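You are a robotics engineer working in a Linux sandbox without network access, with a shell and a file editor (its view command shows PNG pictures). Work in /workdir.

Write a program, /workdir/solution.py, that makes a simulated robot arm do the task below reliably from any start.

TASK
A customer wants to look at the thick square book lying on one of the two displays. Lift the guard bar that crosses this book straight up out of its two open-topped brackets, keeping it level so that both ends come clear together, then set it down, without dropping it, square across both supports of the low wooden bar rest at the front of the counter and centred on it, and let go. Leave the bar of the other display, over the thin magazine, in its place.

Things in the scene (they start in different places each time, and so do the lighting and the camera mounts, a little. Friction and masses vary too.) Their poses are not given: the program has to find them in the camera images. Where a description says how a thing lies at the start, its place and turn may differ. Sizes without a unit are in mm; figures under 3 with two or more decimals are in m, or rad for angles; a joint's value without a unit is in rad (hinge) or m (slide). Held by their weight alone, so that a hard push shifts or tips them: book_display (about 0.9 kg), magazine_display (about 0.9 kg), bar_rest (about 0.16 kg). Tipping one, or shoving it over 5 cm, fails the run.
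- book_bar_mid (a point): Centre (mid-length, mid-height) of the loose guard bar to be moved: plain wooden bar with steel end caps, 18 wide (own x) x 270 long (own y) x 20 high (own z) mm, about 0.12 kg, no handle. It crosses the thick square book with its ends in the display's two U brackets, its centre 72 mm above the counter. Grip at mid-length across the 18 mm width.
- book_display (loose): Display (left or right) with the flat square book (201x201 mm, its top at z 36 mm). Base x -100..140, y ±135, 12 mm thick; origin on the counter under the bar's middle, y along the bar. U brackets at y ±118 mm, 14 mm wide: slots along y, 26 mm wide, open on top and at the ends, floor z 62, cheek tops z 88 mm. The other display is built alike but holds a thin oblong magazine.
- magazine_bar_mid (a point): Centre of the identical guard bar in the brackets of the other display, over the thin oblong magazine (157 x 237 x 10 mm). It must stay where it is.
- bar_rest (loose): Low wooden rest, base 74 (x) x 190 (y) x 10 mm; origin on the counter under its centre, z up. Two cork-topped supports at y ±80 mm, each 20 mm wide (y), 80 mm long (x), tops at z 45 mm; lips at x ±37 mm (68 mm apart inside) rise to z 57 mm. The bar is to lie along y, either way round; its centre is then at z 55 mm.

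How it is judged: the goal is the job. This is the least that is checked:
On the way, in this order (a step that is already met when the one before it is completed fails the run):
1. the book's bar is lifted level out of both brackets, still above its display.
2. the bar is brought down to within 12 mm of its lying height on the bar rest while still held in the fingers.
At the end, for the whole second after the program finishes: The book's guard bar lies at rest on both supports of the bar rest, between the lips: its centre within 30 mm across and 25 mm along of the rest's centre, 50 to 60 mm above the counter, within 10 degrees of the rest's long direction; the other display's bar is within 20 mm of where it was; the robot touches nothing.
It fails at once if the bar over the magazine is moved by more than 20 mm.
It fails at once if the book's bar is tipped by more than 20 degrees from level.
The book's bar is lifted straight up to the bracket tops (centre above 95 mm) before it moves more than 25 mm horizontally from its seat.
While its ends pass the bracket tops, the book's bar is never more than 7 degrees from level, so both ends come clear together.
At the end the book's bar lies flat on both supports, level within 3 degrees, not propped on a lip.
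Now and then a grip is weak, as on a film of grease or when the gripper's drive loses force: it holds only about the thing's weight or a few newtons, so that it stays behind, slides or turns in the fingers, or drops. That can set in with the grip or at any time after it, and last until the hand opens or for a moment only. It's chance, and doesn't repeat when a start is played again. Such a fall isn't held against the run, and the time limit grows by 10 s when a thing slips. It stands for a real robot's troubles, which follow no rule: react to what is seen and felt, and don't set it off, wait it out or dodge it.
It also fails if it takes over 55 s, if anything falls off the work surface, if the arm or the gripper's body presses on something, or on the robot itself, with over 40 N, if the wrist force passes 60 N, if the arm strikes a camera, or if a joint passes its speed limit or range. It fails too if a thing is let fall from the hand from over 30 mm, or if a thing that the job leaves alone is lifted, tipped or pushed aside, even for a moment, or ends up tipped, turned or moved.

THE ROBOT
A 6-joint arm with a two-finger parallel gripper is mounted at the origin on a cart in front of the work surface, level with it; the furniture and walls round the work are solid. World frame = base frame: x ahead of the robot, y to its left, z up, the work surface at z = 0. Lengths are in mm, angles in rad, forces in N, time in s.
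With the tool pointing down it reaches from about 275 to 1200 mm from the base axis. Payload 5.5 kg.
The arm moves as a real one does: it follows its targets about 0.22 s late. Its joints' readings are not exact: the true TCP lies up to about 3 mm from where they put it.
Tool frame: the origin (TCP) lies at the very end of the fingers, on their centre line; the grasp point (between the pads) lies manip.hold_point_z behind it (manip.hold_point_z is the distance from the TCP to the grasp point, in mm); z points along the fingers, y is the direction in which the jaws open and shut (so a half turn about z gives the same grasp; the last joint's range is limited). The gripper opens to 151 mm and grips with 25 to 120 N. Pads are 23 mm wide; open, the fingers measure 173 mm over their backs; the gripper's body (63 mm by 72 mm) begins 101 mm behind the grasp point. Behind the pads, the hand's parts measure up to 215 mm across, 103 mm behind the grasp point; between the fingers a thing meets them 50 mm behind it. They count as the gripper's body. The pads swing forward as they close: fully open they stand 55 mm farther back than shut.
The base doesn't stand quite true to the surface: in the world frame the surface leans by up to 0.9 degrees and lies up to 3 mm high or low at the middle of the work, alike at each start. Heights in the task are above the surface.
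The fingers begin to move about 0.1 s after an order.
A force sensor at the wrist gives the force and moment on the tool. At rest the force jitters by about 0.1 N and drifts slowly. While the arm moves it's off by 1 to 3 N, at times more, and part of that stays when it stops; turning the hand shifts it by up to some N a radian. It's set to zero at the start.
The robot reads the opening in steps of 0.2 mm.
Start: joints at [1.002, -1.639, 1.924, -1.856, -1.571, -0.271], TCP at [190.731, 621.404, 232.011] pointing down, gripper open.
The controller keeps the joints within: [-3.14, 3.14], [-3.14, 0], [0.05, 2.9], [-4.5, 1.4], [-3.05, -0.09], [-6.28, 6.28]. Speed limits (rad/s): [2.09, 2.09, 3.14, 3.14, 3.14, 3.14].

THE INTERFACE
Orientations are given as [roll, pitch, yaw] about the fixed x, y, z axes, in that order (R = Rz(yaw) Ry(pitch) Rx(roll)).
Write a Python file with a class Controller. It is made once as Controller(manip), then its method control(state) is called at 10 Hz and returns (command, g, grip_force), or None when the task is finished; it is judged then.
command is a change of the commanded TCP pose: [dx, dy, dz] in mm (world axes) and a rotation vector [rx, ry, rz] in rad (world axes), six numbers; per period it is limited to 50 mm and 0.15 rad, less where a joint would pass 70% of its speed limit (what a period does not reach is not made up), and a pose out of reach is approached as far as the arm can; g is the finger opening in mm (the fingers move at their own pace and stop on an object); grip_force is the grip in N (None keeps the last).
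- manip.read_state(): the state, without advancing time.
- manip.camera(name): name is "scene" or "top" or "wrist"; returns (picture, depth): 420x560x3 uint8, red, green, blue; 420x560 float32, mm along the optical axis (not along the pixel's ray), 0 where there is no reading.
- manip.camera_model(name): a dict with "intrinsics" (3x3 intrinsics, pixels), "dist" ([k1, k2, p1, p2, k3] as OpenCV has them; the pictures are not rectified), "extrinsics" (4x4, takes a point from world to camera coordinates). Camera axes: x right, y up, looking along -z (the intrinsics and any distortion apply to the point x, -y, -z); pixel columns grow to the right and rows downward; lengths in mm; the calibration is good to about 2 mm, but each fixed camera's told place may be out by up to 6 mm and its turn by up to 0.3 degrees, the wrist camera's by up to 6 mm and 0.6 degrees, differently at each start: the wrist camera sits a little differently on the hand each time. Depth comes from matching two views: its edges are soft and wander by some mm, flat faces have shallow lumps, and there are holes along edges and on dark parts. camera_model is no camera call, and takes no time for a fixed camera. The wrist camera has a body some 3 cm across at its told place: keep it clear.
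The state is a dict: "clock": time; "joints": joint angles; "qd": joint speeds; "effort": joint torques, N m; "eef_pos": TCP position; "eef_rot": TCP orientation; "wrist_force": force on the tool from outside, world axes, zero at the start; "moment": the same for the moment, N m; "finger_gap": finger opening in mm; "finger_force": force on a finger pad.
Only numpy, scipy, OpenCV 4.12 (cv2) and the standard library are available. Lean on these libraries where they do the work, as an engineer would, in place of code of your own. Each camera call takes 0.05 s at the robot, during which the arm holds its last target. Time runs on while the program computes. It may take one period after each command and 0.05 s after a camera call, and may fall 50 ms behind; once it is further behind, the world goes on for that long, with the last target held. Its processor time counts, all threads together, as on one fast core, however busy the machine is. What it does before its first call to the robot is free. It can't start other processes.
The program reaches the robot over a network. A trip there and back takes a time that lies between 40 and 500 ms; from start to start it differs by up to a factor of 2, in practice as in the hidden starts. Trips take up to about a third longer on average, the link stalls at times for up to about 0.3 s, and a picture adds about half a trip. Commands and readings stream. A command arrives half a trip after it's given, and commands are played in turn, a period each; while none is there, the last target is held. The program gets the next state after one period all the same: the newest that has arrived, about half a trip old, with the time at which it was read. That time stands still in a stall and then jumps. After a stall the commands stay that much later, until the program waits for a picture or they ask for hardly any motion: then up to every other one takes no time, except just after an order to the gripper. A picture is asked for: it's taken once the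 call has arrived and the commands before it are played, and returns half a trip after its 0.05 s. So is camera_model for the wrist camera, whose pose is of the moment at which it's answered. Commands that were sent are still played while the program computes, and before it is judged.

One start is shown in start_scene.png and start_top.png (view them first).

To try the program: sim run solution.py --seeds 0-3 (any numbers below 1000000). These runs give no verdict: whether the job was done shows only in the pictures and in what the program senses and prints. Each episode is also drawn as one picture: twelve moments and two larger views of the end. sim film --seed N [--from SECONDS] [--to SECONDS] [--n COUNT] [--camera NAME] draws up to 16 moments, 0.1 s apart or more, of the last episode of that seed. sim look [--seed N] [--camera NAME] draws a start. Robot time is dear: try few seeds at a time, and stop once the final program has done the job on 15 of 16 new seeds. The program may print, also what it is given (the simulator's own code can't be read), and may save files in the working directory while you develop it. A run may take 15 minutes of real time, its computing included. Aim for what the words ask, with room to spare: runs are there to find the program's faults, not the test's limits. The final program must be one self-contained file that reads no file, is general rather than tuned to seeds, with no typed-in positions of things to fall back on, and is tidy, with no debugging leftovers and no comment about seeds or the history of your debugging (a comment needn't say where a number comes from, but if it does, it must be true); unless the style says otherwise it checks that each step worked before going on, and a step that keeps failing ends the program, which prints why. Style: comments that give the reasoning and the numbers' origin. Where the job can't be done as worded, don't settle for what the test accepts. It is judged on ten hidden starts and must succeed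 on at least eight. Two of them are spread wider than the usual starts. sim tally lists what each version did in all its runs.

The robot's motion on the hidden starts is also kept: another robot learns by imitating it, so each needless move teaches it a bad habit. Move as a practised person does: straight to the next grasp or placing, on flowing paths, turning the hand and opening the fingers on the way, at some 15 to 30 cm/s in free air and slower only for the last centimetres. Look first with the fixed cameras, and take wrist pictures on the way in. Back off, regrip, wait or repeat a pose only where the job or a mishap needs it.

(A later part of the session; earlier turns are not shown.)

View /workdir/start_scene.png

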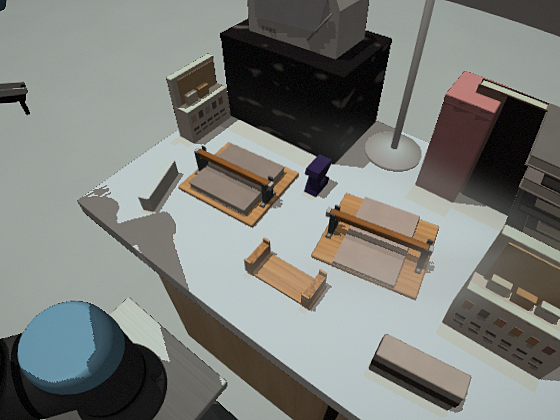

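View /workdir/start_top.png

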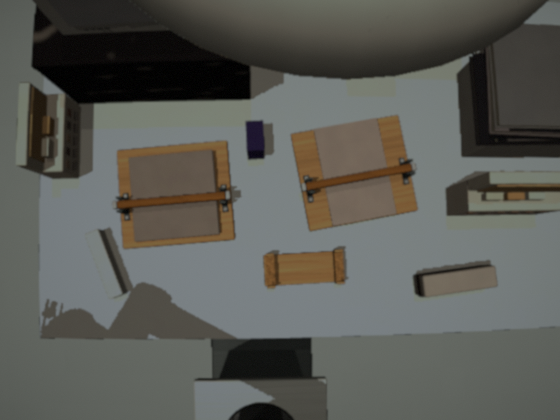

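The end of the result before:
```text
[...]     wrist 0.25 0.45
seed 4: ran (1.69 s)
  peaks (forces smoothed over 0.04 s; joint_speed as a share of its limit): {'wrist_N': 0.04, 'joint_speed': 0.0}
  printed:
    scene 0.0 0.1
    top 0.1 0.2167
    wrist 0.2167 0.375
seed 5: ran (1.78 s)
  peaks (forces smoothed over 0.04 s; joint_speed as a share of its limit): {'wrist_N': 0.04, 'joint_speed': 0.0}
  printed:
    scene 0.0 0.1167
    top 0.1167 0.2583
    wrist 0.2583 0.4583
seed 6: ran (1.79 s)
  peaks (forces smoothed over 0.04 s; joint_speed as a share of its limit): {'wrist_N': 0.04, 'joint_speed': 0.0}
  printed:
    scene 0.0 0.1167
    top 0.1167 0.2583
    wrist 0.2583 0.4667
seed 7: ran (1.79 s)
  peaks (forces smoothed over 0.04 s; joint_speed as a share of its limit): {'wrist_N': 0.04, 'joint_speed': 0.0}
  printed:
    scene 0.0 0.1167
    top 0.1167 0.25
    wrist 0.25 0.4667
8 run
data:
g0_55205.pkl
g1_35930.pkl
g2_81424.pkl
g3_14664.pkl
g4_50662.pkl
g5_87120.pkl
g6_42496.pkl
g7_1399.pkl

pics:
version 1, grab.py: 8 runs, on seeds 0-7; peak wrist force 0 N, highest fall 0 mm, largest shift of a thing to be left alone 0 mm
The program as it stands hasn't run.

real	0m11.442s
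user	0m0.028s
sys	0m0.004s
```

```bash
cd /workdir; cat > dev.py <<'E'
import numpy as np, cv2, pickle, glob
from scipy.spatial.transform import Rotation as Rot
def cloud(depth,mod):
    v,u=np.mgrid[:420,:560]
    n=cv2.undistortPoints(np.stack([u,v],-1).reshape(-1,1,2).astype(np.float32),mod['intrinsics'],mod['dist']).reshape(420,560,2)
    P=np.stack([n[...,0]*depth,-n[...,1]*depth,-depth],-1)
    T=np.linalg.inv(mod['extrinsics'])
    return P@T[:3,:3].T+T[:3,3]
def zimg(P,depth,hi=120):
    c=cv2.applyColorMap(np.clip((P[...,2]+10)/hi*255,0,255).astype(np.uint8),cv2.COLORMAP_TURBO); c[depth==0]=0
    return c
E
cat > v.py <<'E'
from dev import *
fs=sorted(glob.glob('data/g*'))
for h in range(2):
  rows=[]
  for f in fs[4*h:4*h+4]:
    d=pickle.load(open(f,'rb')); r=[]
    for n in('scene','top'):
        im,de,mo=d[n]; r+=[im[...,::-1],zimg(cloud(de,mo),de)]
        print(n,np.linalg.inv(mo['extrinsics'])[:3,3].round())
    rows.append(np.hstack(r))
    T=np.eye(4);T[:3,:3]=Rot.from_euler('xyz',d['st']['eef_rot']).as_matrix();T[:3,3]=d['st']['eef_pos']
    print((np.linalg.inv(T)@np.linalg.inv(d['wrist'][2]['extrinsics']))[:3].round(3))
  cv2.imwrite('v%d.png'%h,np.vstack(rows))
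cv2.imwrite('w.png',np.hstack([d['wrist'][0][...,::-1],zimg(cloud(*d['wrist'][1:]),d['wrist'][1],400)]))
E
python3 v.py
```

View /workdir/v0.png

View /workdir/v1.png

View /workdir/w.png

```text
scene [  56. -389.  797.]
top [ 468.  -32. 1384.]
[[  -0.       0.941    0.338   90.608]
 [   1.       0.       0.     -18.689]
 [   0.       0.338   -0.941 -224.437]]
scene [  45. -397.  807.]
top [ 469.  -40. 1408.]
[[  -0.       0.941    0.338   90.61 ]
 [   1.       0.       0.     -18.684]
 [   0.       0.338   -0.941 -224.436]]
scene [  36. -408.  803.]
top [ 454.  -40. 1413.]
[[  -0.       0.941    0.338   90.621]
 [   1.       0.       0.     -18.666]
 [   0.       0.338   -0.941 -224.439]]
scene [  40. -408.  794.]
top [ 468.  -21. 1389.]
[[  -0.       0.941    0.338   90.617]
 [   1.       0.       0.     -18.698]
 [   0.       0.338   -0.941 -224.448]]
scene [  47. -380.  795.]
top [ 444.  -34. 1411.]
[[  -0.       0.941    0.338   90.62 ]
 [   1.       0.       0.     -18.672]
 [   0.       0.338   -0.941 -224.429]]
scene [  58. -380.  819.]
top [ 452.  -53. 1411.]
[[  -0.       0.941    0.338   90.611]
 [   1.       0.       0.     -18.698]
 [   0.       0.338   -0.941 -224.431]]
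scene [  26. -401.  791.]
top [ 469.  -23. 1381.]
[[  -0.       0.941    0.338   90.599]
 [   1.       0.       0.     -18.691]
 [   0.       0.338   -0.941 -224.427]]
scene [  52. -386.  818.]
top [ 470.  -34. 1381.]
[[  -0.       0.941    0.338   90.609]
 [   1.       0.       0.     -18.688]
 [   0.       0.338   -0.941 -224.442]]
```

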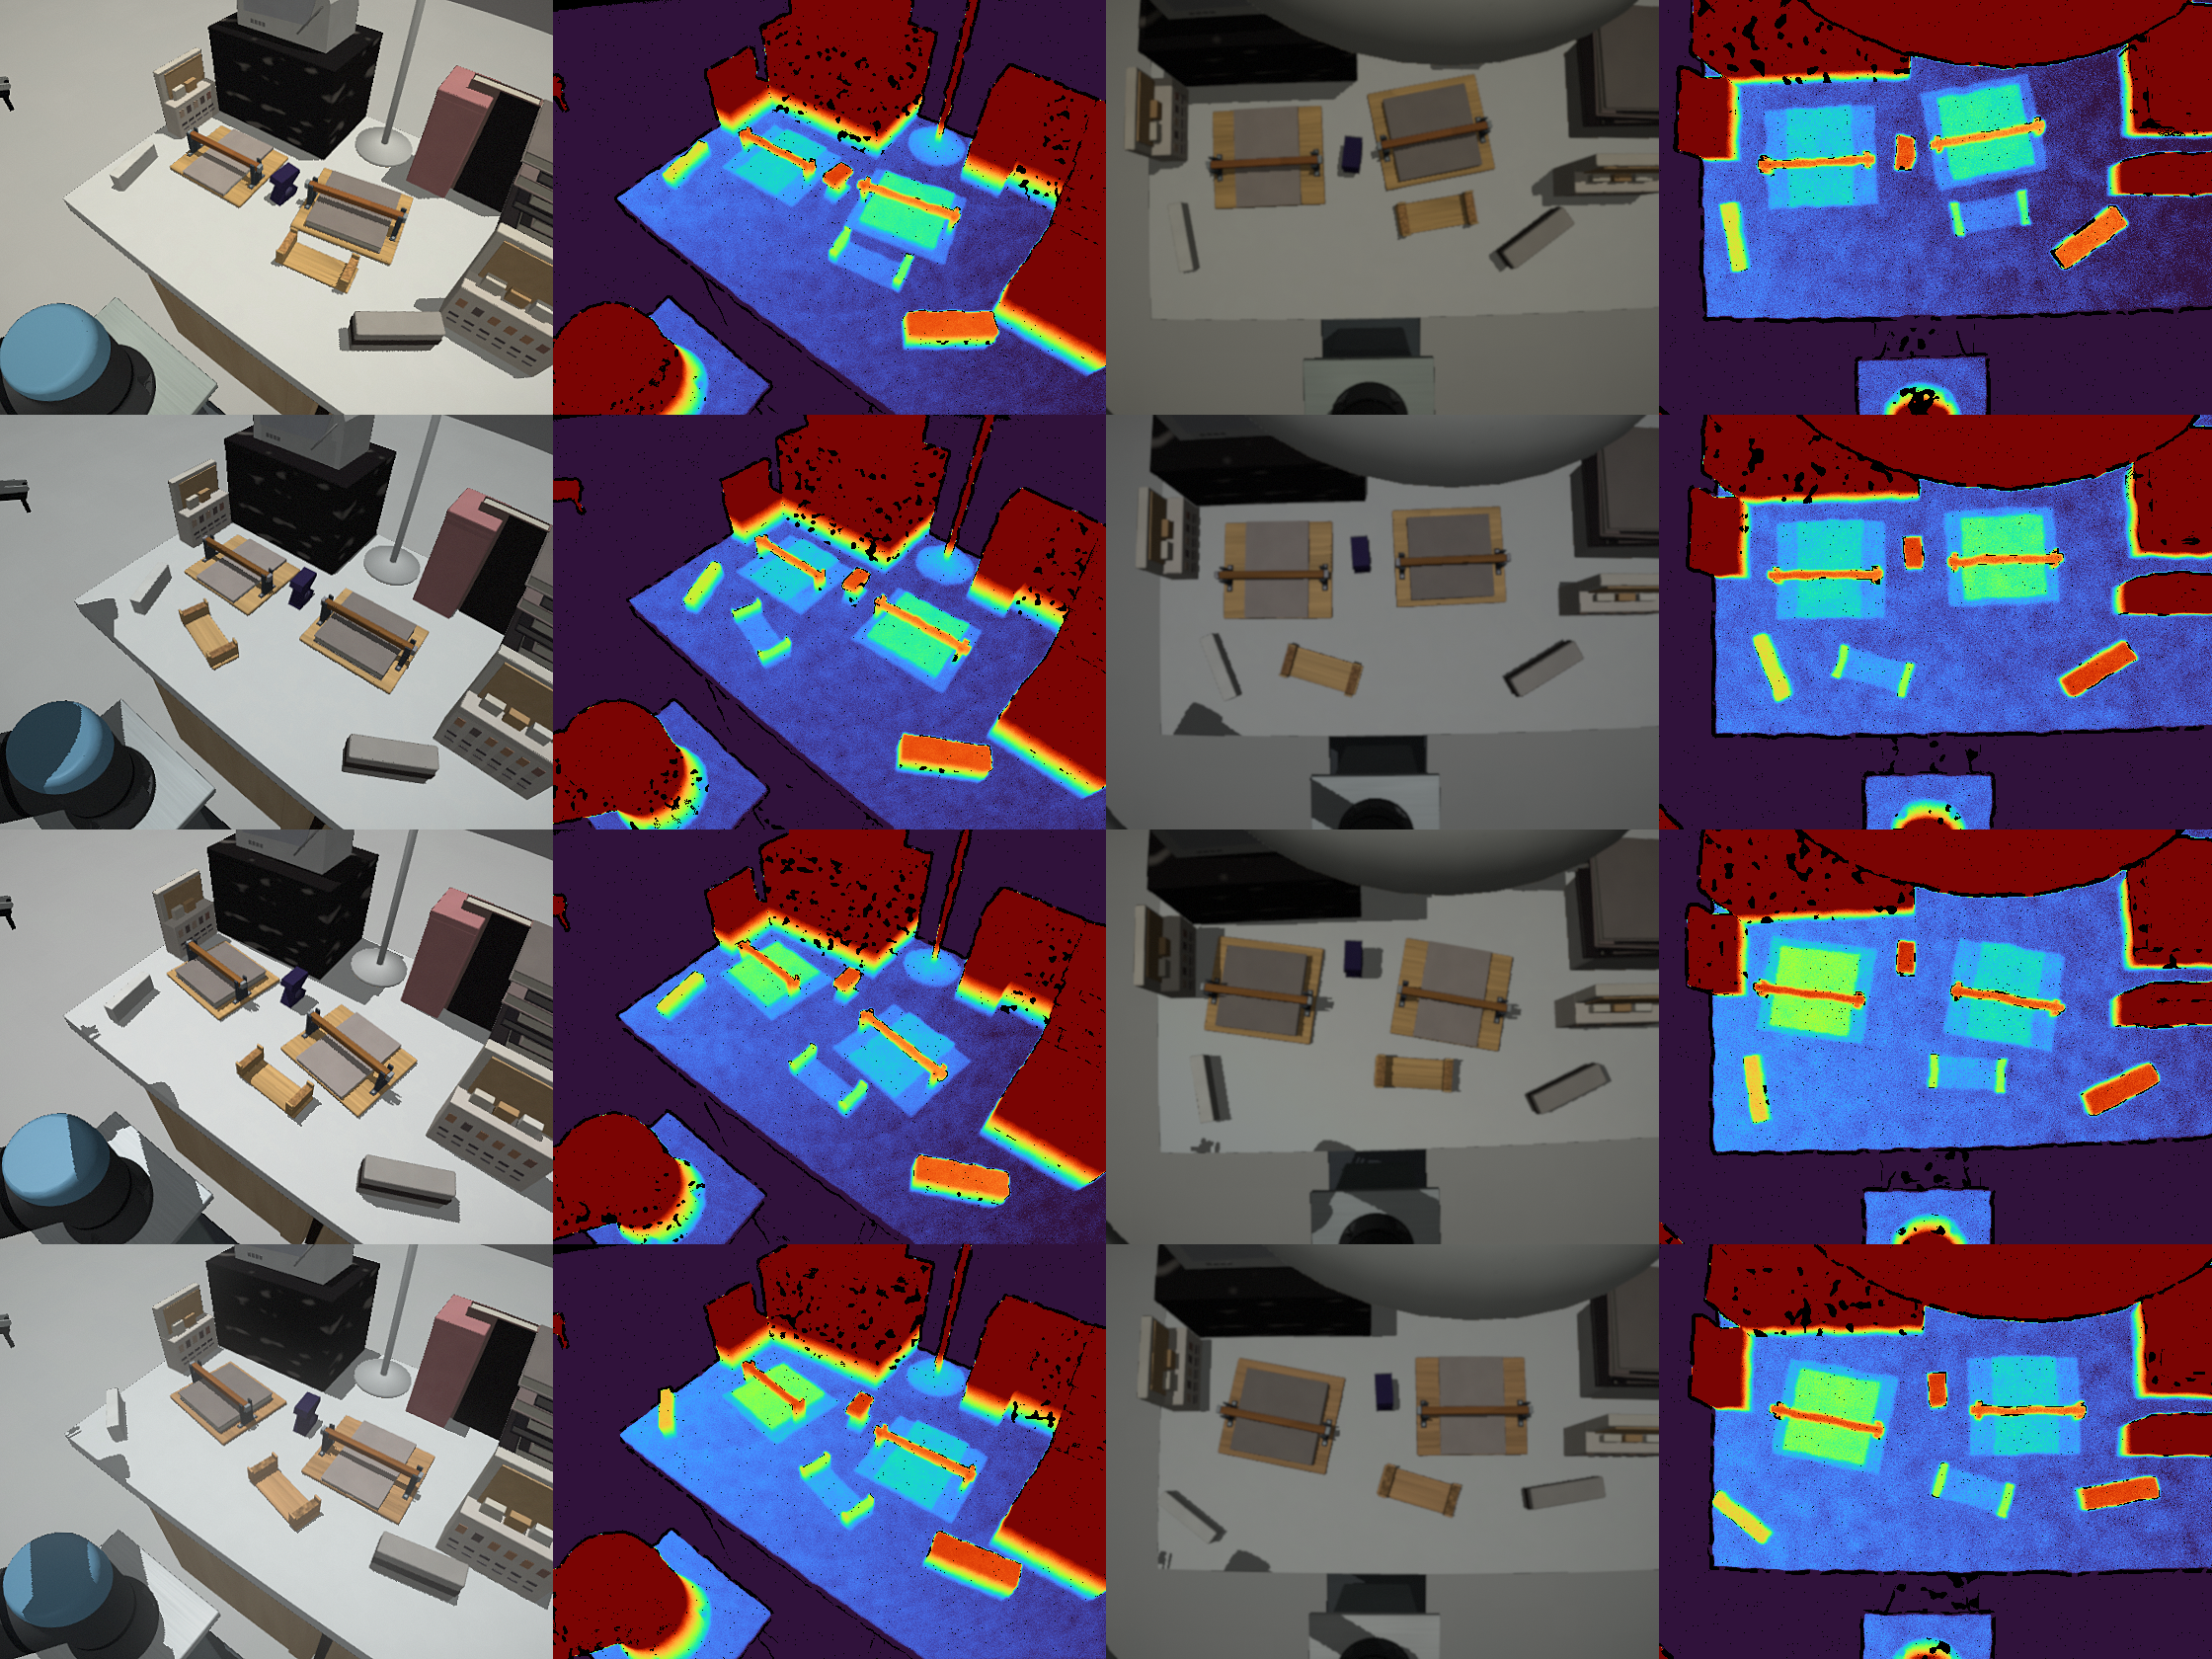

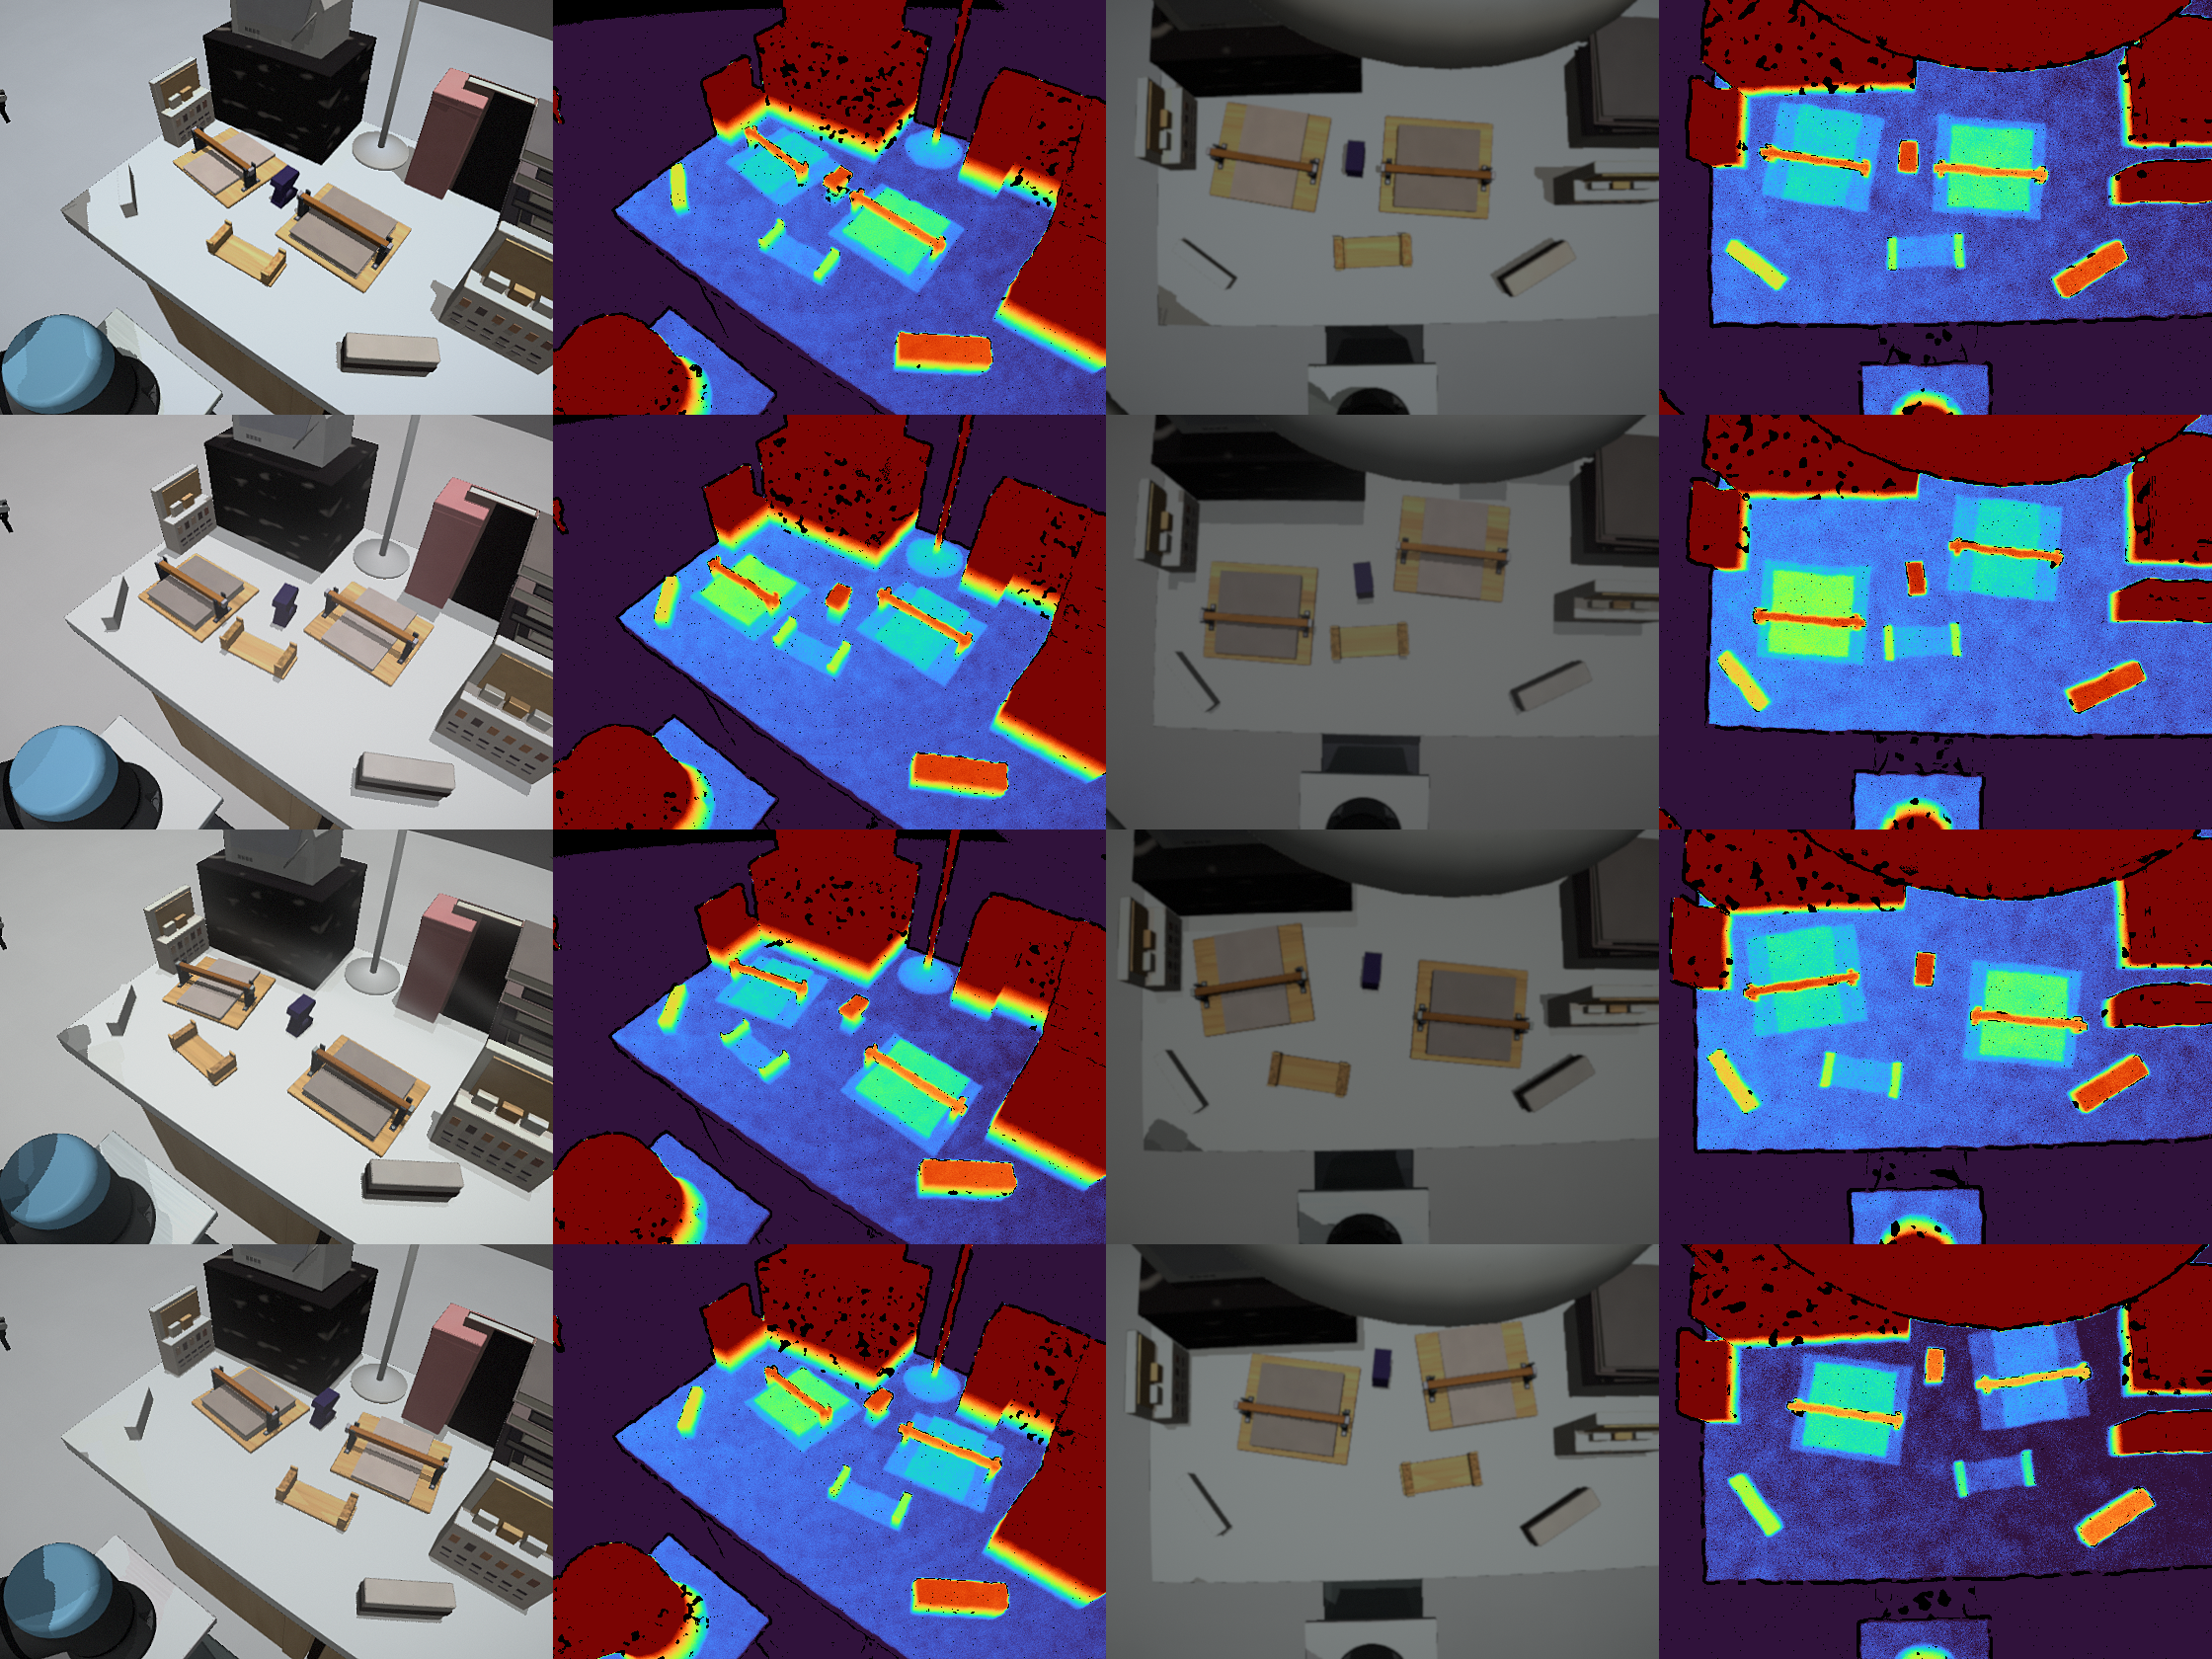

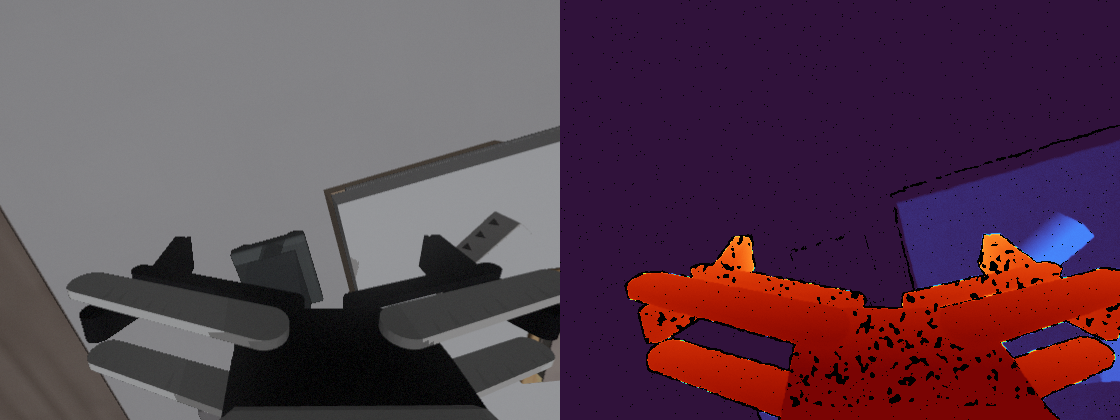

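```bash
cd /workdir; cat > per.py <<'E'
import cv2
import numpy as np
from scipy.optimize import least_squares
from scipy.spatial.transform import Rotation as Rot

def box(x,y,z): return np.array([x,y,z],float).T
def mirrored(b,axis):
    m=b.copy(); m[:,axis]=-b[::-1,axis]; return [b,m]
BAR=[box((-9,9),(-135,135),(-10,10))]
DISPLAY=[box((-9,9),(-135,135),(62,82)),box((-100,140),(-135,135),(0,12))]+mirrored(box((-19,19),(111,125),(12,62)),1)+[c for b in mirrored(box((13,19),(111,125),(62,88)),0) for c in mirrored(b,1)]
E
cat > v2.py <<'E'
from dev import *
fs=sorted(glob.glob('data/g*'))
r=[];r2=[]
for f in fs:
    d=pickle.load(open(f,'rb'))
    im,de,mo=d['wrist']
    R=Rot.from_euler('xyz',d['st']['eef_rot']).as_matrix()
    P=(cloud(de,mo)-d['st']['eef_pos'])@R
    out=[]
    for s in(1,-1):
        m=(de>0)&(P[...,2]<0)&(P[...,2]>-85)&(P[...,1]*s>50)
        Q=P[m]; out+=[np.percentile(Q[:,0],80),s*np.percentile(s*Q[:,1],15),np.percentile(Q[:,2],98)]
    print(np.round(out,1))
    for n in('scene','top'):
        Q=cloud(*d[n][1:])[d[n][1]>0][::5]; Q=Q[(abs(Q[:,2])<25)&(Q[:,0]>280)]
        A=np.c_[Q[:,:2]-[600,0],np.ones(len(Q))]; c=np.array([0,0,np.median(Q[:,2])])
        for t in(10,6,4,3,3):
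            k=abs(A@c-Q[:,2])<t; c=np.linalg.lstsq(A[k],Q[k,2],rcond=None)[0]
        print('   ',n,np.degrees(c[:2]).round(2),c[2].round(1),(A@c-Q[:,2])[k].std().round(2))
    r.append(im[210:330,100:500,::-1])
cv2.imwrite('w.png',cv2.resize(np.vstack([np.hstack(r[i:i+2]) for i in range(0,8,2)]),None,fx=2,fy=2))
o=[]
for n,sl in(('scene',np.s_[120:330,170:460]),('top',np.s_[70:280,130:420])):
    im,de,mo=d[n]; o.append(np.hstack([im[sl][...,::-1],zimg(cloud(de,mo),de)[sl]]))
cv2.imwrite('v0.png',cv2.resize(np.vstack(o),None,fx=3,fy=3,interpolation=0))
P=cloud(*d['top'][1:]); print(P[40,300],P[60,300],P[120,50],P[50,150],P[190,500])
E
python3 v2.py
```

View /workdir/v0.png

View /workdir/w.png

```text
[  8.7  71.9 -26.9   8.4 -78.3 -23.7]
    scene [-0.09  0.75] 1.4 1.39
    top [-0.17  0.72] -0.6 1.63
[ 10.9  76.  -28.7  11.6 -74.1 -27.3]
    scene [-0.01  0.36] 0.0 1.39
    top [-0.21  0.31] 3.3 1.63
[  5.6  77.2 -34.6   6.9 -73.4 -35.7]
    scene [-0.08  0.81] 0.9 1.4
    top [-0.04  0.62] 7.1 1.64
[  7.3  78.  -34.4   7.7 -72.6 -24.9]
    scene [-0.35  0.81] 6.1 1.39
    top [-0.14  0.52] 5.1 1.63
[ 14.4  77.4 -34.5  15.7 -72.6 -36.8]
    scene [-0.19  0.44] 2.3 1.42
    top [-0.18  0.52] 1.8 1.63
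[ 10.9  77.7 -28.4  10.9 -72.3 -31.3]
    scene [-0.03  0.55] 6.1 1.41
    top [0.02 0.39] 7.9 1.61
[ 10.9  74.5 -24.6  10.6 -75.6 -20.8]
    scene [-0.24  0.62] 1.7 1.42
    top [0.15 0.59] 6.3 1.61
[ 12.   76.2 -28.9  11.5 -74.  -26.2]
    scene [-0.27  0.5 ] 3.9 1.4
    top [-0.19  0.52] -6.1 1.63
[651.26356095 -58.76893443 876.48482694] [643.52296428 -59.67496779 842.44701886] [761.92096013 469.28586152 135.91076277] [852.49609577 203.46437133 297.1775604 ] [ 567.33982786 -507.21691434  182.14060722]
```

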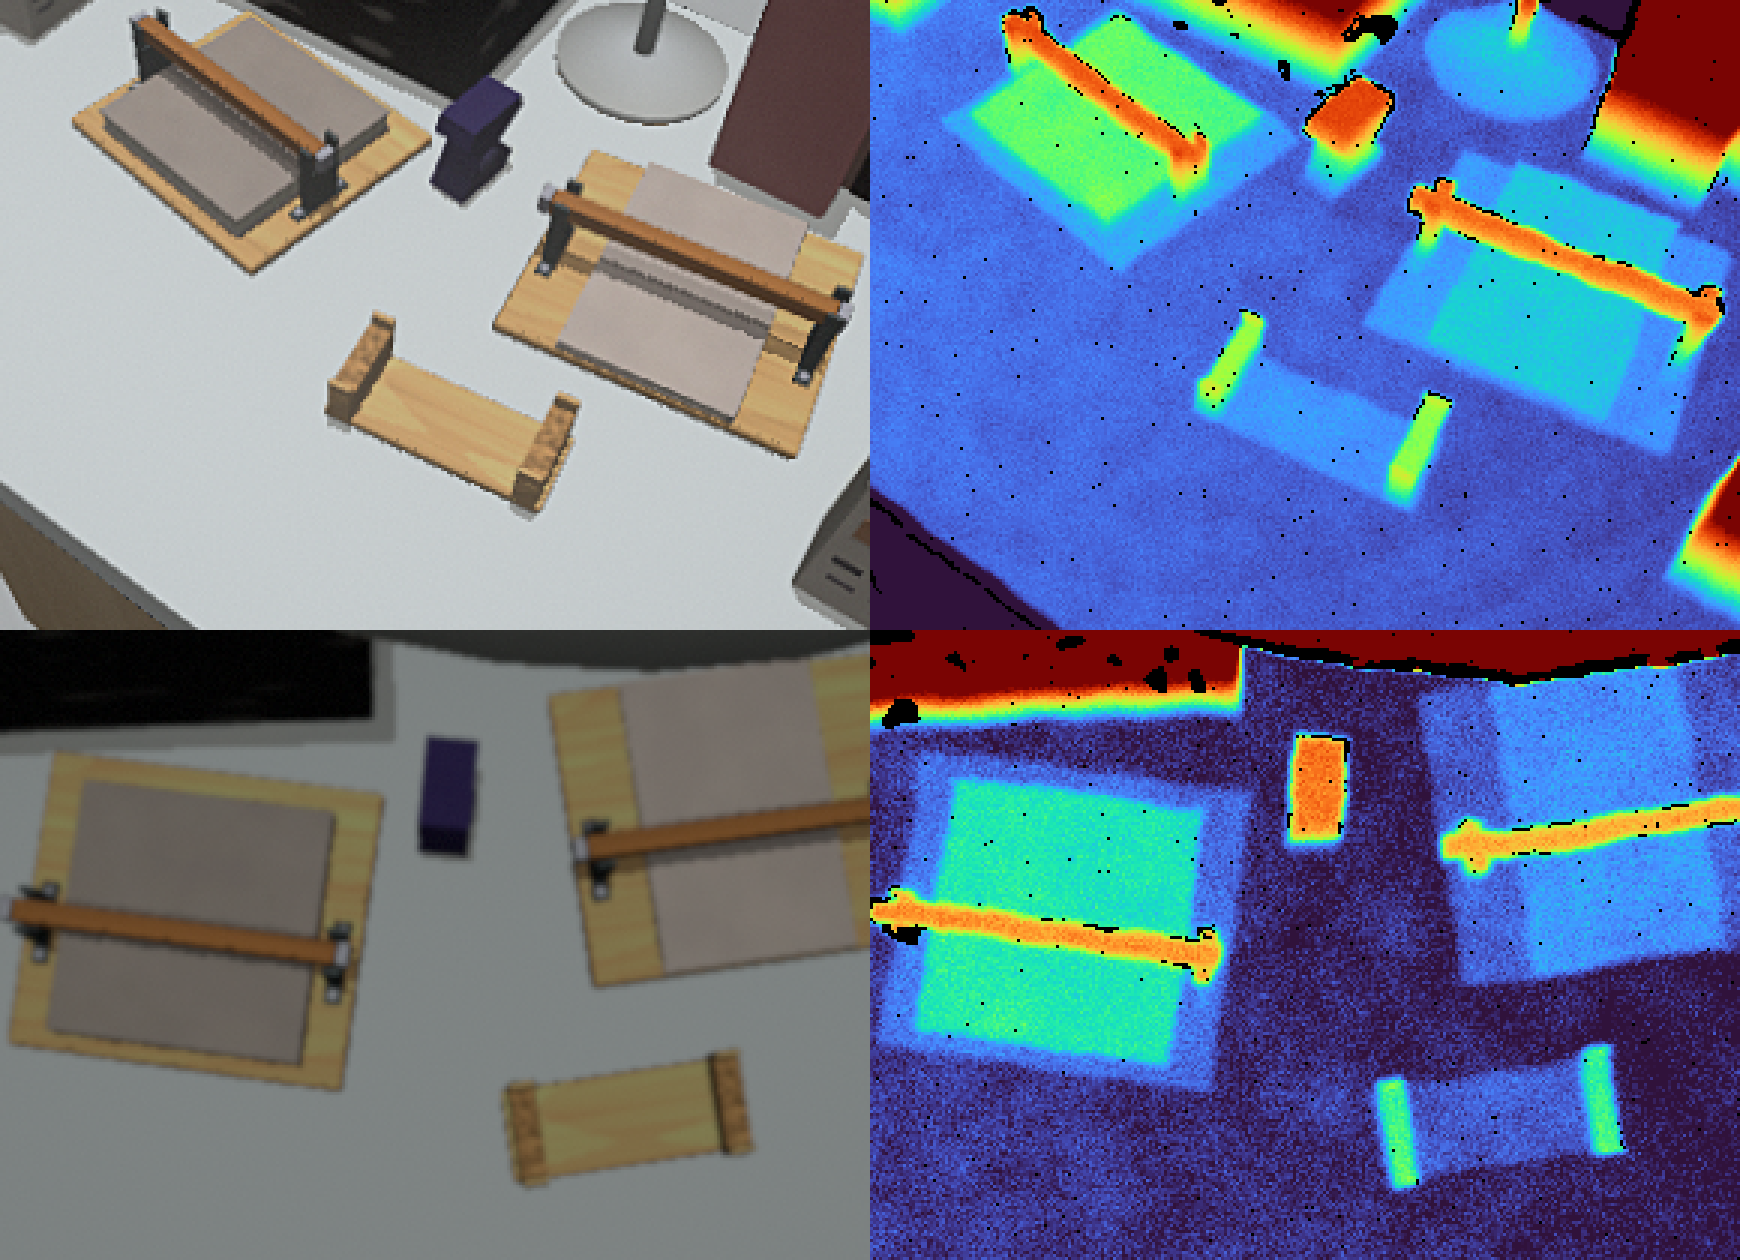

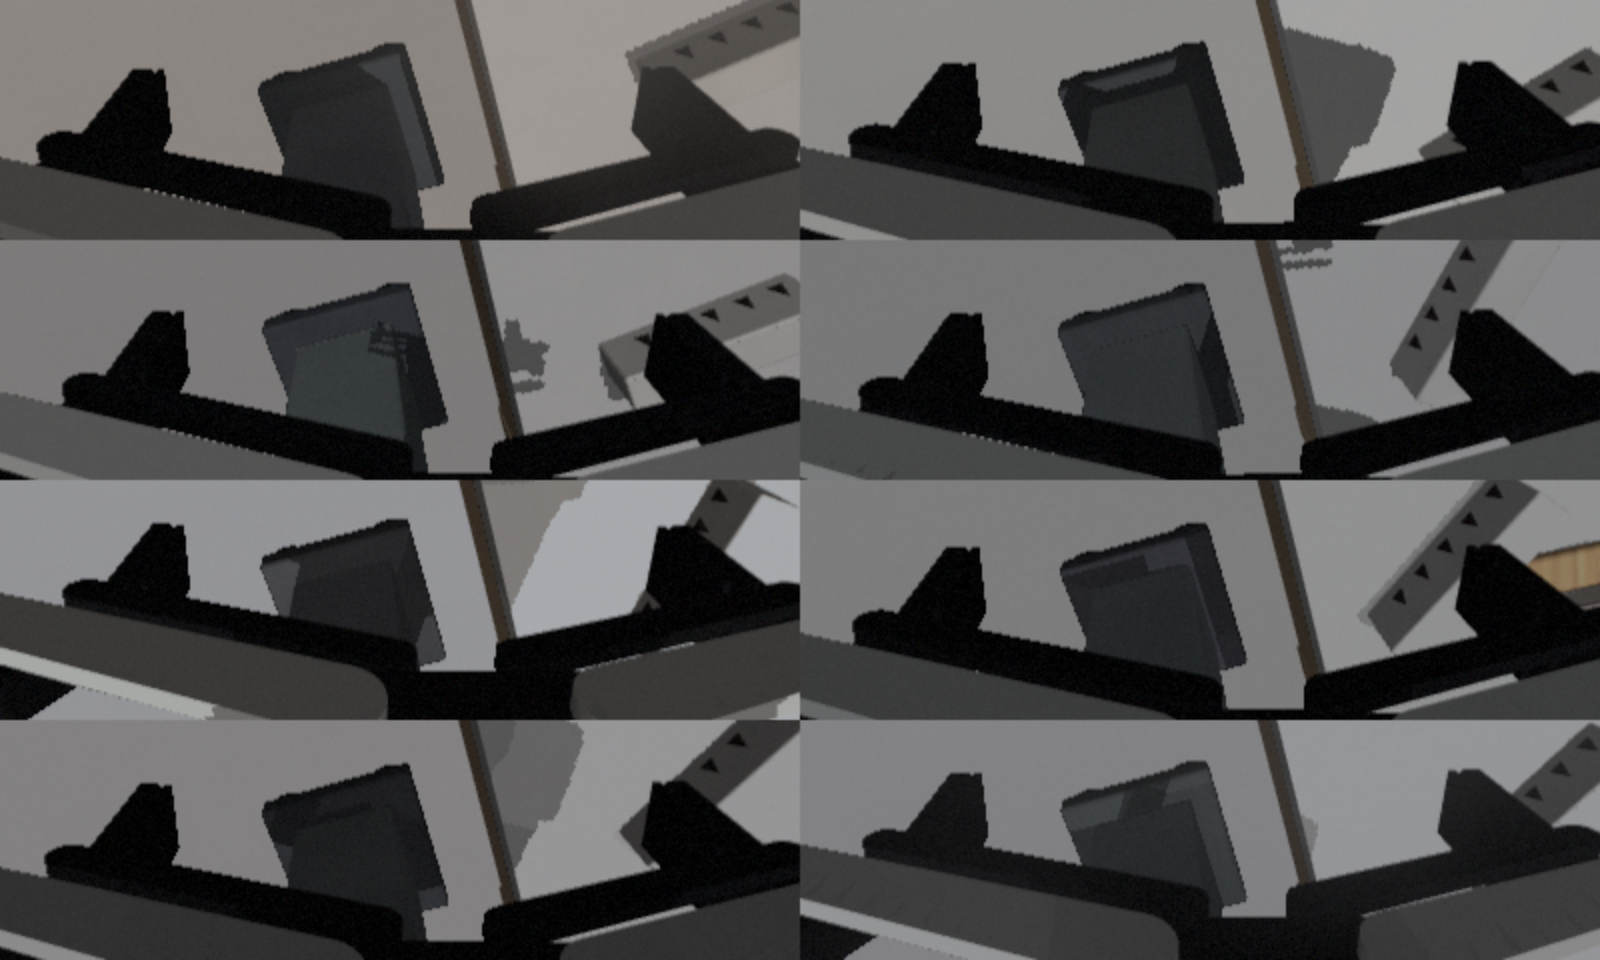

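```bash
cd /workdir; rm per.py; cat > base.py <<'E'
import cv2
import numpy as np
from scipy import ndimage
from scipy.spatial.transform import Rotation as Rot
DT=0.1
CELL=5.0
MAP_MIN=np.array([250.,-650.]); MAP_SHAPE=(150,260)
def pose(p,R):
    T=np.eye(4);T[:3,:3]=R;T[:3,3]=p;return T
def apply(T,P): return P@T[:3,:3].T+T[:3,3]
def local(T,P): return (P-T[:3,3])@T[:3,:3]
def rz(a): return Rot.from_euler('z',a).as_matrix()
def rays(mod):
    v,u=np.mgrid[:420,:560].astype(np.float32)
    n=cv2.undistortPoints(np.dstack([u,v]).reshape(-1,1,2),mod['intrinsics'],mod['dist']).reshape(420,560,2)
    return np.dstack([n[...,0],-n[...,1],-np.ones_like(u)])
def fit_counter(P):
    Q=P[::7];Q=Q[(abs(Q[:,2])<25)&(Q[:,0]>MAP_MIN[0])]
    A=np.c_[Q[:,:2],np.ones(len(Q))]; c=np.array([0,0,np.median(Q[:,2])])
    for t in(10,6,4,3,3):
        k=abs(A@c-Q[:,2])<t; c=np.linalg.lstsq(A[k],Q[k,2],rcond=None)[0]
    return c
def height_map(P):
    ij=np.round((P[:,:2]-MAP_MIN)/CELL).astype(int)
    k=(ij>=0).all(1)&(ij<MAP_SHAPE).all(1)&(P[:,2]<400)&(P[:,2]>-15)
    H=np.full(MAP_SHAPE,-np.inf,np.float32); np.maximum.at(H,tuple(ij[k].T),P[k,2].astype(np.float32))
    return H
def search(H,parts,count):
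    # parts: (weight, (lo,hi), region fn)
    r=32; gx,gy=np.mgrid[-r:r+1,-r:r+1]*CELL
    layers=[((H>lo)&(H<hi)).astype(np.float32) for (lo,hi),_ in parts]
    yaws=np.radians(np.arange(-90,90,4.));S=[]
    for a in yaws:
        x=abs(gx*np.cos(a)+gy*np.sin(a));y=abs(-gx*np.sin(a)+gy*np.cos(a));s=1
        for L,(_,reg) in zip(layers,parts):
            k=reg(x,y).astype(np.float32); s=s*cv2.filter2D(L,-1,k/k.sum(),borderType=cv2.BORDER_CONSTANT)
        S.append(s)
    S=np.array(S);out=[]
    for _ in range(count):
        a,i,j=np.unravel_index(S.argmax(),S.shape)
        out.append((S[a,i,j],pose([*(MAP_MIN+CELL*np.array([i,j])),0],rz(yaws[a]))))
        S[:,max(i-20,0):i+20,max(j-40,0):j+40]=0
    return out
BARP=[((70,95),lambda x,y:(x<9)&(y<135)),((5,48),lambda x,y:(x>25)&(x<70)&(y<100))]
RESTP=[((35,63),lambda x,y:(x<40)&(abs(y-80)<10)),((5,20),lambda x,y:(x<32)&(y<58)),((-10,25),lambda x,y:(x>48)&(x<60)&(y<95))]
def yaw_of(T): return np.arctan2(T[1,0],T[0,0])
def orange(im):
    h=cv2.cvtColor(im,cv2.COLOR_RGB2HSV); return h
E
cat > t1.py <<'E'
from base import *
import pickle,glob,time
cv2.setNumThreads(1)
for f in sorted(glob.glob('data/g*')):
    d=pickle.load(open(f,'rb'));t=time.process_time();C=[];K=[]
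    for n in('scene','top'):
        im,de,mo=d[n];P=apply(np.linalg.inv(mo['extrinsics']),(rays(mo)*de[...,None])[de>0]);c=fit_counter(P);P[:,2]-=P[:,:2]@c[:2]+c[2];C.append(P);K.append(orange(im)[de>0])
    H=height_map(np.vstack(C));t1=time.process_time()
    b=search(H,BARP,3);r=search(H,RESTP,2)
    print(f,t1-t,time.process_time()-t1)
    for s,T in b+r: print('  ',round(s,2),T[:2,3],np.degrees(yaw_of(T)).round(),end='')
    print()
    for P,k in zip(C,K):
      for s,T in b[:2]:
        L=local(T,P);m=(abs(L[:,0])<6)&(abs(L[:,1])<100)&(L[:,2]>76)
        mb=(abs(abs(L[:,0])-50)<20)&(abs(L[:,1])<60)
        mw=(abs(abs(L[:,0])-65)<20)&(abs(abs(L[:,1])-120)<8)
        print('     bar',np.percentile(k[m],[25,75],axis=0).T.ravel(),'book',np.median(L[mb,2]).round(1),np.median(k[mb],0),'wood',np.median(k[mw],0))
E
OMP_NUM_THREADS=1 python3 t1.py
cat base.py > probe.py; cat >> probe.py <<'E'
import pickle,time
class Controller:
    def __init__(s,m): s.m=m;s.gen=s.job();s.g=50;s.log=[];s.d={}
    def control(s,st):
        s.st=st;s.log.append((st,getattr(s,'p',None)));return next(s.gen,None)
    def move(s,p,yaw,T):
        p0,y0=s.p.copy(),s.y;n=int(T*10)
        for i in range(1,n+1):
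            u=i/n;u=u*u*(3-2*u);q=p0+(np.array(p)-p0)*u;y=y0+(yaw-y0)*u
            c=np.r_[q-s.p,0,0,y-s.y];s.p,s.y=q,y;yield c,s.g,40
    def wait(s,n):
        for i in range(n): yield np.zeros(6),s.g,40
    def snap(s,k,n='wrist'):
        s.d[k]=s.m.camera(n)+(s.m.camera_model(n),s.m.read_state())
    def job(s):
        s.p=s.st['eef_pos'].copy();s.y=s.st['eef_rot'][2];C=[]
        for n in('scene','top'):
            s.snap(n,n);im,de,mo,_=s.d[n];P=apply(np.linalg.inv(mo['extrinsics']),(rays(mo)*de[...,None])[de>0]);c=fit_counter(P);P[:,2]-=P[:,:2]@c[:2]+c[2];C.append(P)
        s.snap('w0')
        P=np.vstack(C);H=height_map(P)
        def h(T):
            L=local(T,P);return np.median(L[(abs(abs(L[:,0])-50)<20)&(abs(L[:,1])<60),2])
        B=max([T for _,T in search(H,BARP,2)],key=h);R=search(H,RESTP,1)[0][1];s.d['B']=B;s.d['R']=R
        yield from s.move([*B[:2,3],130],yaw_of(B)+np.pi/2,4);yield from s.wait(5);s.snap('w1')
        im,de,mo,_=s.d['w1'];P=apply(np.linalg.inv(mo['extrinsics']),(rays(mo)*de[...,None])[de>0])
        L=local(B,P);k=(abs(L[:,0])<25)&(abs(L[:,1])<100)&(abs(L[:,2]-84)<12)
        a,b=np.polyfit(L[k,1],L[k,0],1);z=np.median(L[k,2]);p=apply(B,np.array([b,0,z-28]));y=yaw_of(B)-a+np.pi/2
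        yield from s.move(p,y,1.2);yield from s.wait(4);s.snap('w2');s.g=0;yield from s.wait(12);s.snap('w3')
        yield from s.move(p+[0,0,60],y,1.2);yield from s.wait(4);s.snap('w4');s.snap('s4','scene')
        yield from s.move([*R[:2,3],p[2]+60],yaw_of(R)+np.pi/2,2)
        yield from s.move([*R[:2,3],p[2]+10],yaw_of(R)+np.pi/2,.8);yield from s.wait(4);s.snap('w5');s.snap('s5','scene');s.snap('t5','top')
        yield from s.move(s.p-[0,0,18],s.y,.6);yield from s.wait(3);f=s.st['wrist_force'][2]
        for i in range(25):
            yield from s.move(s.p-[0,0,1],s.y,.1)
            if s.st['wrist_force'][2]-f>3:break
        yield from s.wait(4);s.g=50;yield from s.wait(8);yield from s.move(s.p+[0,0,70],s.y,1);yield from s.wait(3);s.snap('w6');s.snap('s6','scene')
        s.d['log']=s.log;pickle.dump(s.d,open('data/p%d_%d.pkl'%tuple(B[:2,3]),'wb'))
E
```

```text
data/g0_55205.pkl 0.115191355 0.39080445900000005
   0.95 [620. 230.] 2.0   0.91 [ 675. -160.] 10.0   0.23 [ 455. -405.] 42.0   0.94 [ 500. -165.] 10.0   0.24 [525. 365.] 22.0
     bar [ 13.  14. 167. 171.  94. 157.] book 21.4 [ 15.  37. 167.] wood [ 18. 128. 206.]
     bar [ 13.    14.   167.   171.   106.75 157.  ] book 36.4 [ 14.  38. 142.] wood [ 18.  128.  206.5]
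     bar [ 13.  14. 180. 184.  86.  90.] book 21.9 [16. 45. 95.] wood [ 18. 137. 116.]
     bar [ 14.  30.  22. 178.  80.  87.] book 37.6 [17. 45. 80.] wood [ 18. 137. 118.]
data/g1_35930.pkl 0.09361142600000005 0.38687966900000004
   0.92 [640. 235.] -2.0   0.91 [ 670. -195.] 2.0   0.27 [650.  30.] 6.0   0.91 [415. 120.] -18.0   0.22 [ 585. -345.] -26.0
     bar [ 15.  15. 156. 162. 122. 131.] book 22.4 [ 12.  21. 151.] wood [ 18. 112. 193.]
     bar [ 15.  15. 157. 164. 123. 129.] book 36.8 [ 13.  22. 129.] wood [ 18. 113. 194.]
     bar [ 14.  15. 165. 169.  81.  85.] book 22.7 [11. 24. 96.] wood [ 18. 118. 123.]
     bar [45. 60.  5.  7. 73. 89.] book 36.3 [11. 27. 81.] wood [ 18. 118. 125.]
data/g2_81424.pkl 0.09552992700000007 0.3908000599999999
   0.98 [ 610. -200.] -10.0   0.97 [635. 265.] -10.0   0.24 [ 405. -485.] 30.0   0.96 [ 435. -100.] -2.0   0.26 [515. 375.] 54.0
     bar [ 15.  15. 162. 168. 146. 151.] book 22.8 [ 11.  23. 164.] wood [ 18. 120. 203.]
     bar [ 15.  15. 162. 169. 147. 153.] book 36.6 [ 11.  24. 140.] wood [ 18. 120. 205.]
     bar [ 15.  15. 173. 177.  88.  92.] book 843.9 [30. 15. 65.] wood [ 18. 130. 125.]
     bar [ 15.  15. 173. 176.  92.  95.] book 37.0 [15. 36. 84.] wood [ 18. 130. 126.]
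data/g3_14664.pkl 0.09760677799999984 0.3871177480000001
   0.97 [ 635. -235.] 2.0   0.97 [610. 230.] -10.0   0.2 [ 455. -470.] 2.0   0.97 [ 450. -105.] -18.0   0.2 [455. 190.] 86.0
     bar [ 13.  14. 136. 141. 147. 158.] book 22.6 [ 12.  20. 164.] wood [ 16. 103. 179.]
     bar [ 13.  14. 135. 140. 148. 157.] book 35.1 [ 12.  19. 141.] wood [ 16. 101. 184.]
     bar [ 14.  14. 166. 170.  85.  92.] book 858.8 [40. 12. 81.] wood [ 16. 123. 111.]
     bar [ 14.  14. 166. 170.  88.  94.] book 35.9 [15. 31. 82.] wood [ 16. 123. 113.]
data/g4_50662.pkl 0.08967290399999994 0.38625850800000006
   0.97 [650. 250.] -10.0   0.93 [ 615. -160.] -6.0   0.31 [630.  45.] -2.0   0.96 [435.  -5.] 2.0   0.24 [ 680. -335.] -2.0
     bar [ 14.   15.  166.  169.5 156.  166. ] book 21.5 [ 11.  31. 193.] wood [ 21. 109. 210.]
     bar [ 14.   15.  165.  170.  151.5 165. ] book 37.2 [ 12.  32. 165.] wood [ 21. 110. 210.]
     bar [ 14.  15. 177. 181.  91.  96.] book 21.5 [ 14.  41. 114.] wood [ 24. 108. 117.]
     bar [ 14.   15.  175.  180.   93.5  98. ] book 868.5 [30. 18. 84.] wood [ 24.  105.5 118. ]
data/g5_87120.pkl 0.09305727600000013 0.38173784700000013
   0.95 [ 695. -200.] -6.0   0.92 [520. 255.] -2.0   0.26 [ 390. -470.] 26.0   0.95 [480.  -5.] 2.0   0.27 [440. 380.] 26.0
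     bar [ 14.   14.  139.  144.  170.5 178. ] book 22.9 [  8.  22. 186.] wood [ 17. 107. 210.]
     bar [ 14.  15. 152. 156. 159. 177.] book 35.7 [  8.  23. 157.] wood [ 17.  101.  198.5]
     bar [ 15.  75.   6. 146.  44.  93.] book 840.2 [60.  7. 66.] wood [60.  8. 70.]
     bar [ 14.    15.   151.   156.    89.    93.25] book 36.5 [11. 25. 83.] wood [ 19. 103. 103.]
data/g6_42496.pkl 0.08891445499999984 0.3868915369999999
   0.97 [640. 250.] 6.0   0.96 [ 555. -265.] -6.0   0.22 [ 425. -475.] 34.0   0.95 [435. 120.] -10.0   0.24 [ 450. -120.] 38.0
     bar [ 14.    14.   145.   152.   135.25 153.  ] book 21.7 [ 12.  25. 179.] wood [ 17. 118. 214.]
     bar [ 14.   14.  146.5 155.  155.  161. ] book 36.1 [ 13.  26. 154.] wood [ 17.  120.  210.5]
     bar [ 14.  15. 175. 181.  63.  76.] book 20.6 [13. 28. 90.] wood [ 19. 127. 105.]
     bar [ 14.  14. 172. 178.  75.  79.] book 36.0 [13. 30. 76.] wood [30. 14. 60.]
data/g7_1399.pkl 0.0928168450000002 0.3806620469999995
   0.95 [645. 170.] -10.0   0.93 [ 710. -270.] 6.0   0.23 [ 380. -465.] 30.0   0.96 [ 495. -175.] 6.0   0.19 [735.   5.] 26.0
     bar [ 13.  14. 147. 151. 160. 168.] book 36.0 [ 13.  28. 152.] wood [ 18. 110. 198.]
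     bar [ 13.  14. 142. 151. 128. 168.] book 22.4 [ 12.  28. 179.] wood [ 18. 111. 197.]
     bar [ 14.  15. 166. 169. 107. 111.] book 36.0 [ 15.  31. 101.] wood [40. 13. 84.]
     bar [ 14.  15. 166. 169. 106. 109.] book 786.1 [30.  18.  89.5] wood [40.  14.  81.5]
```

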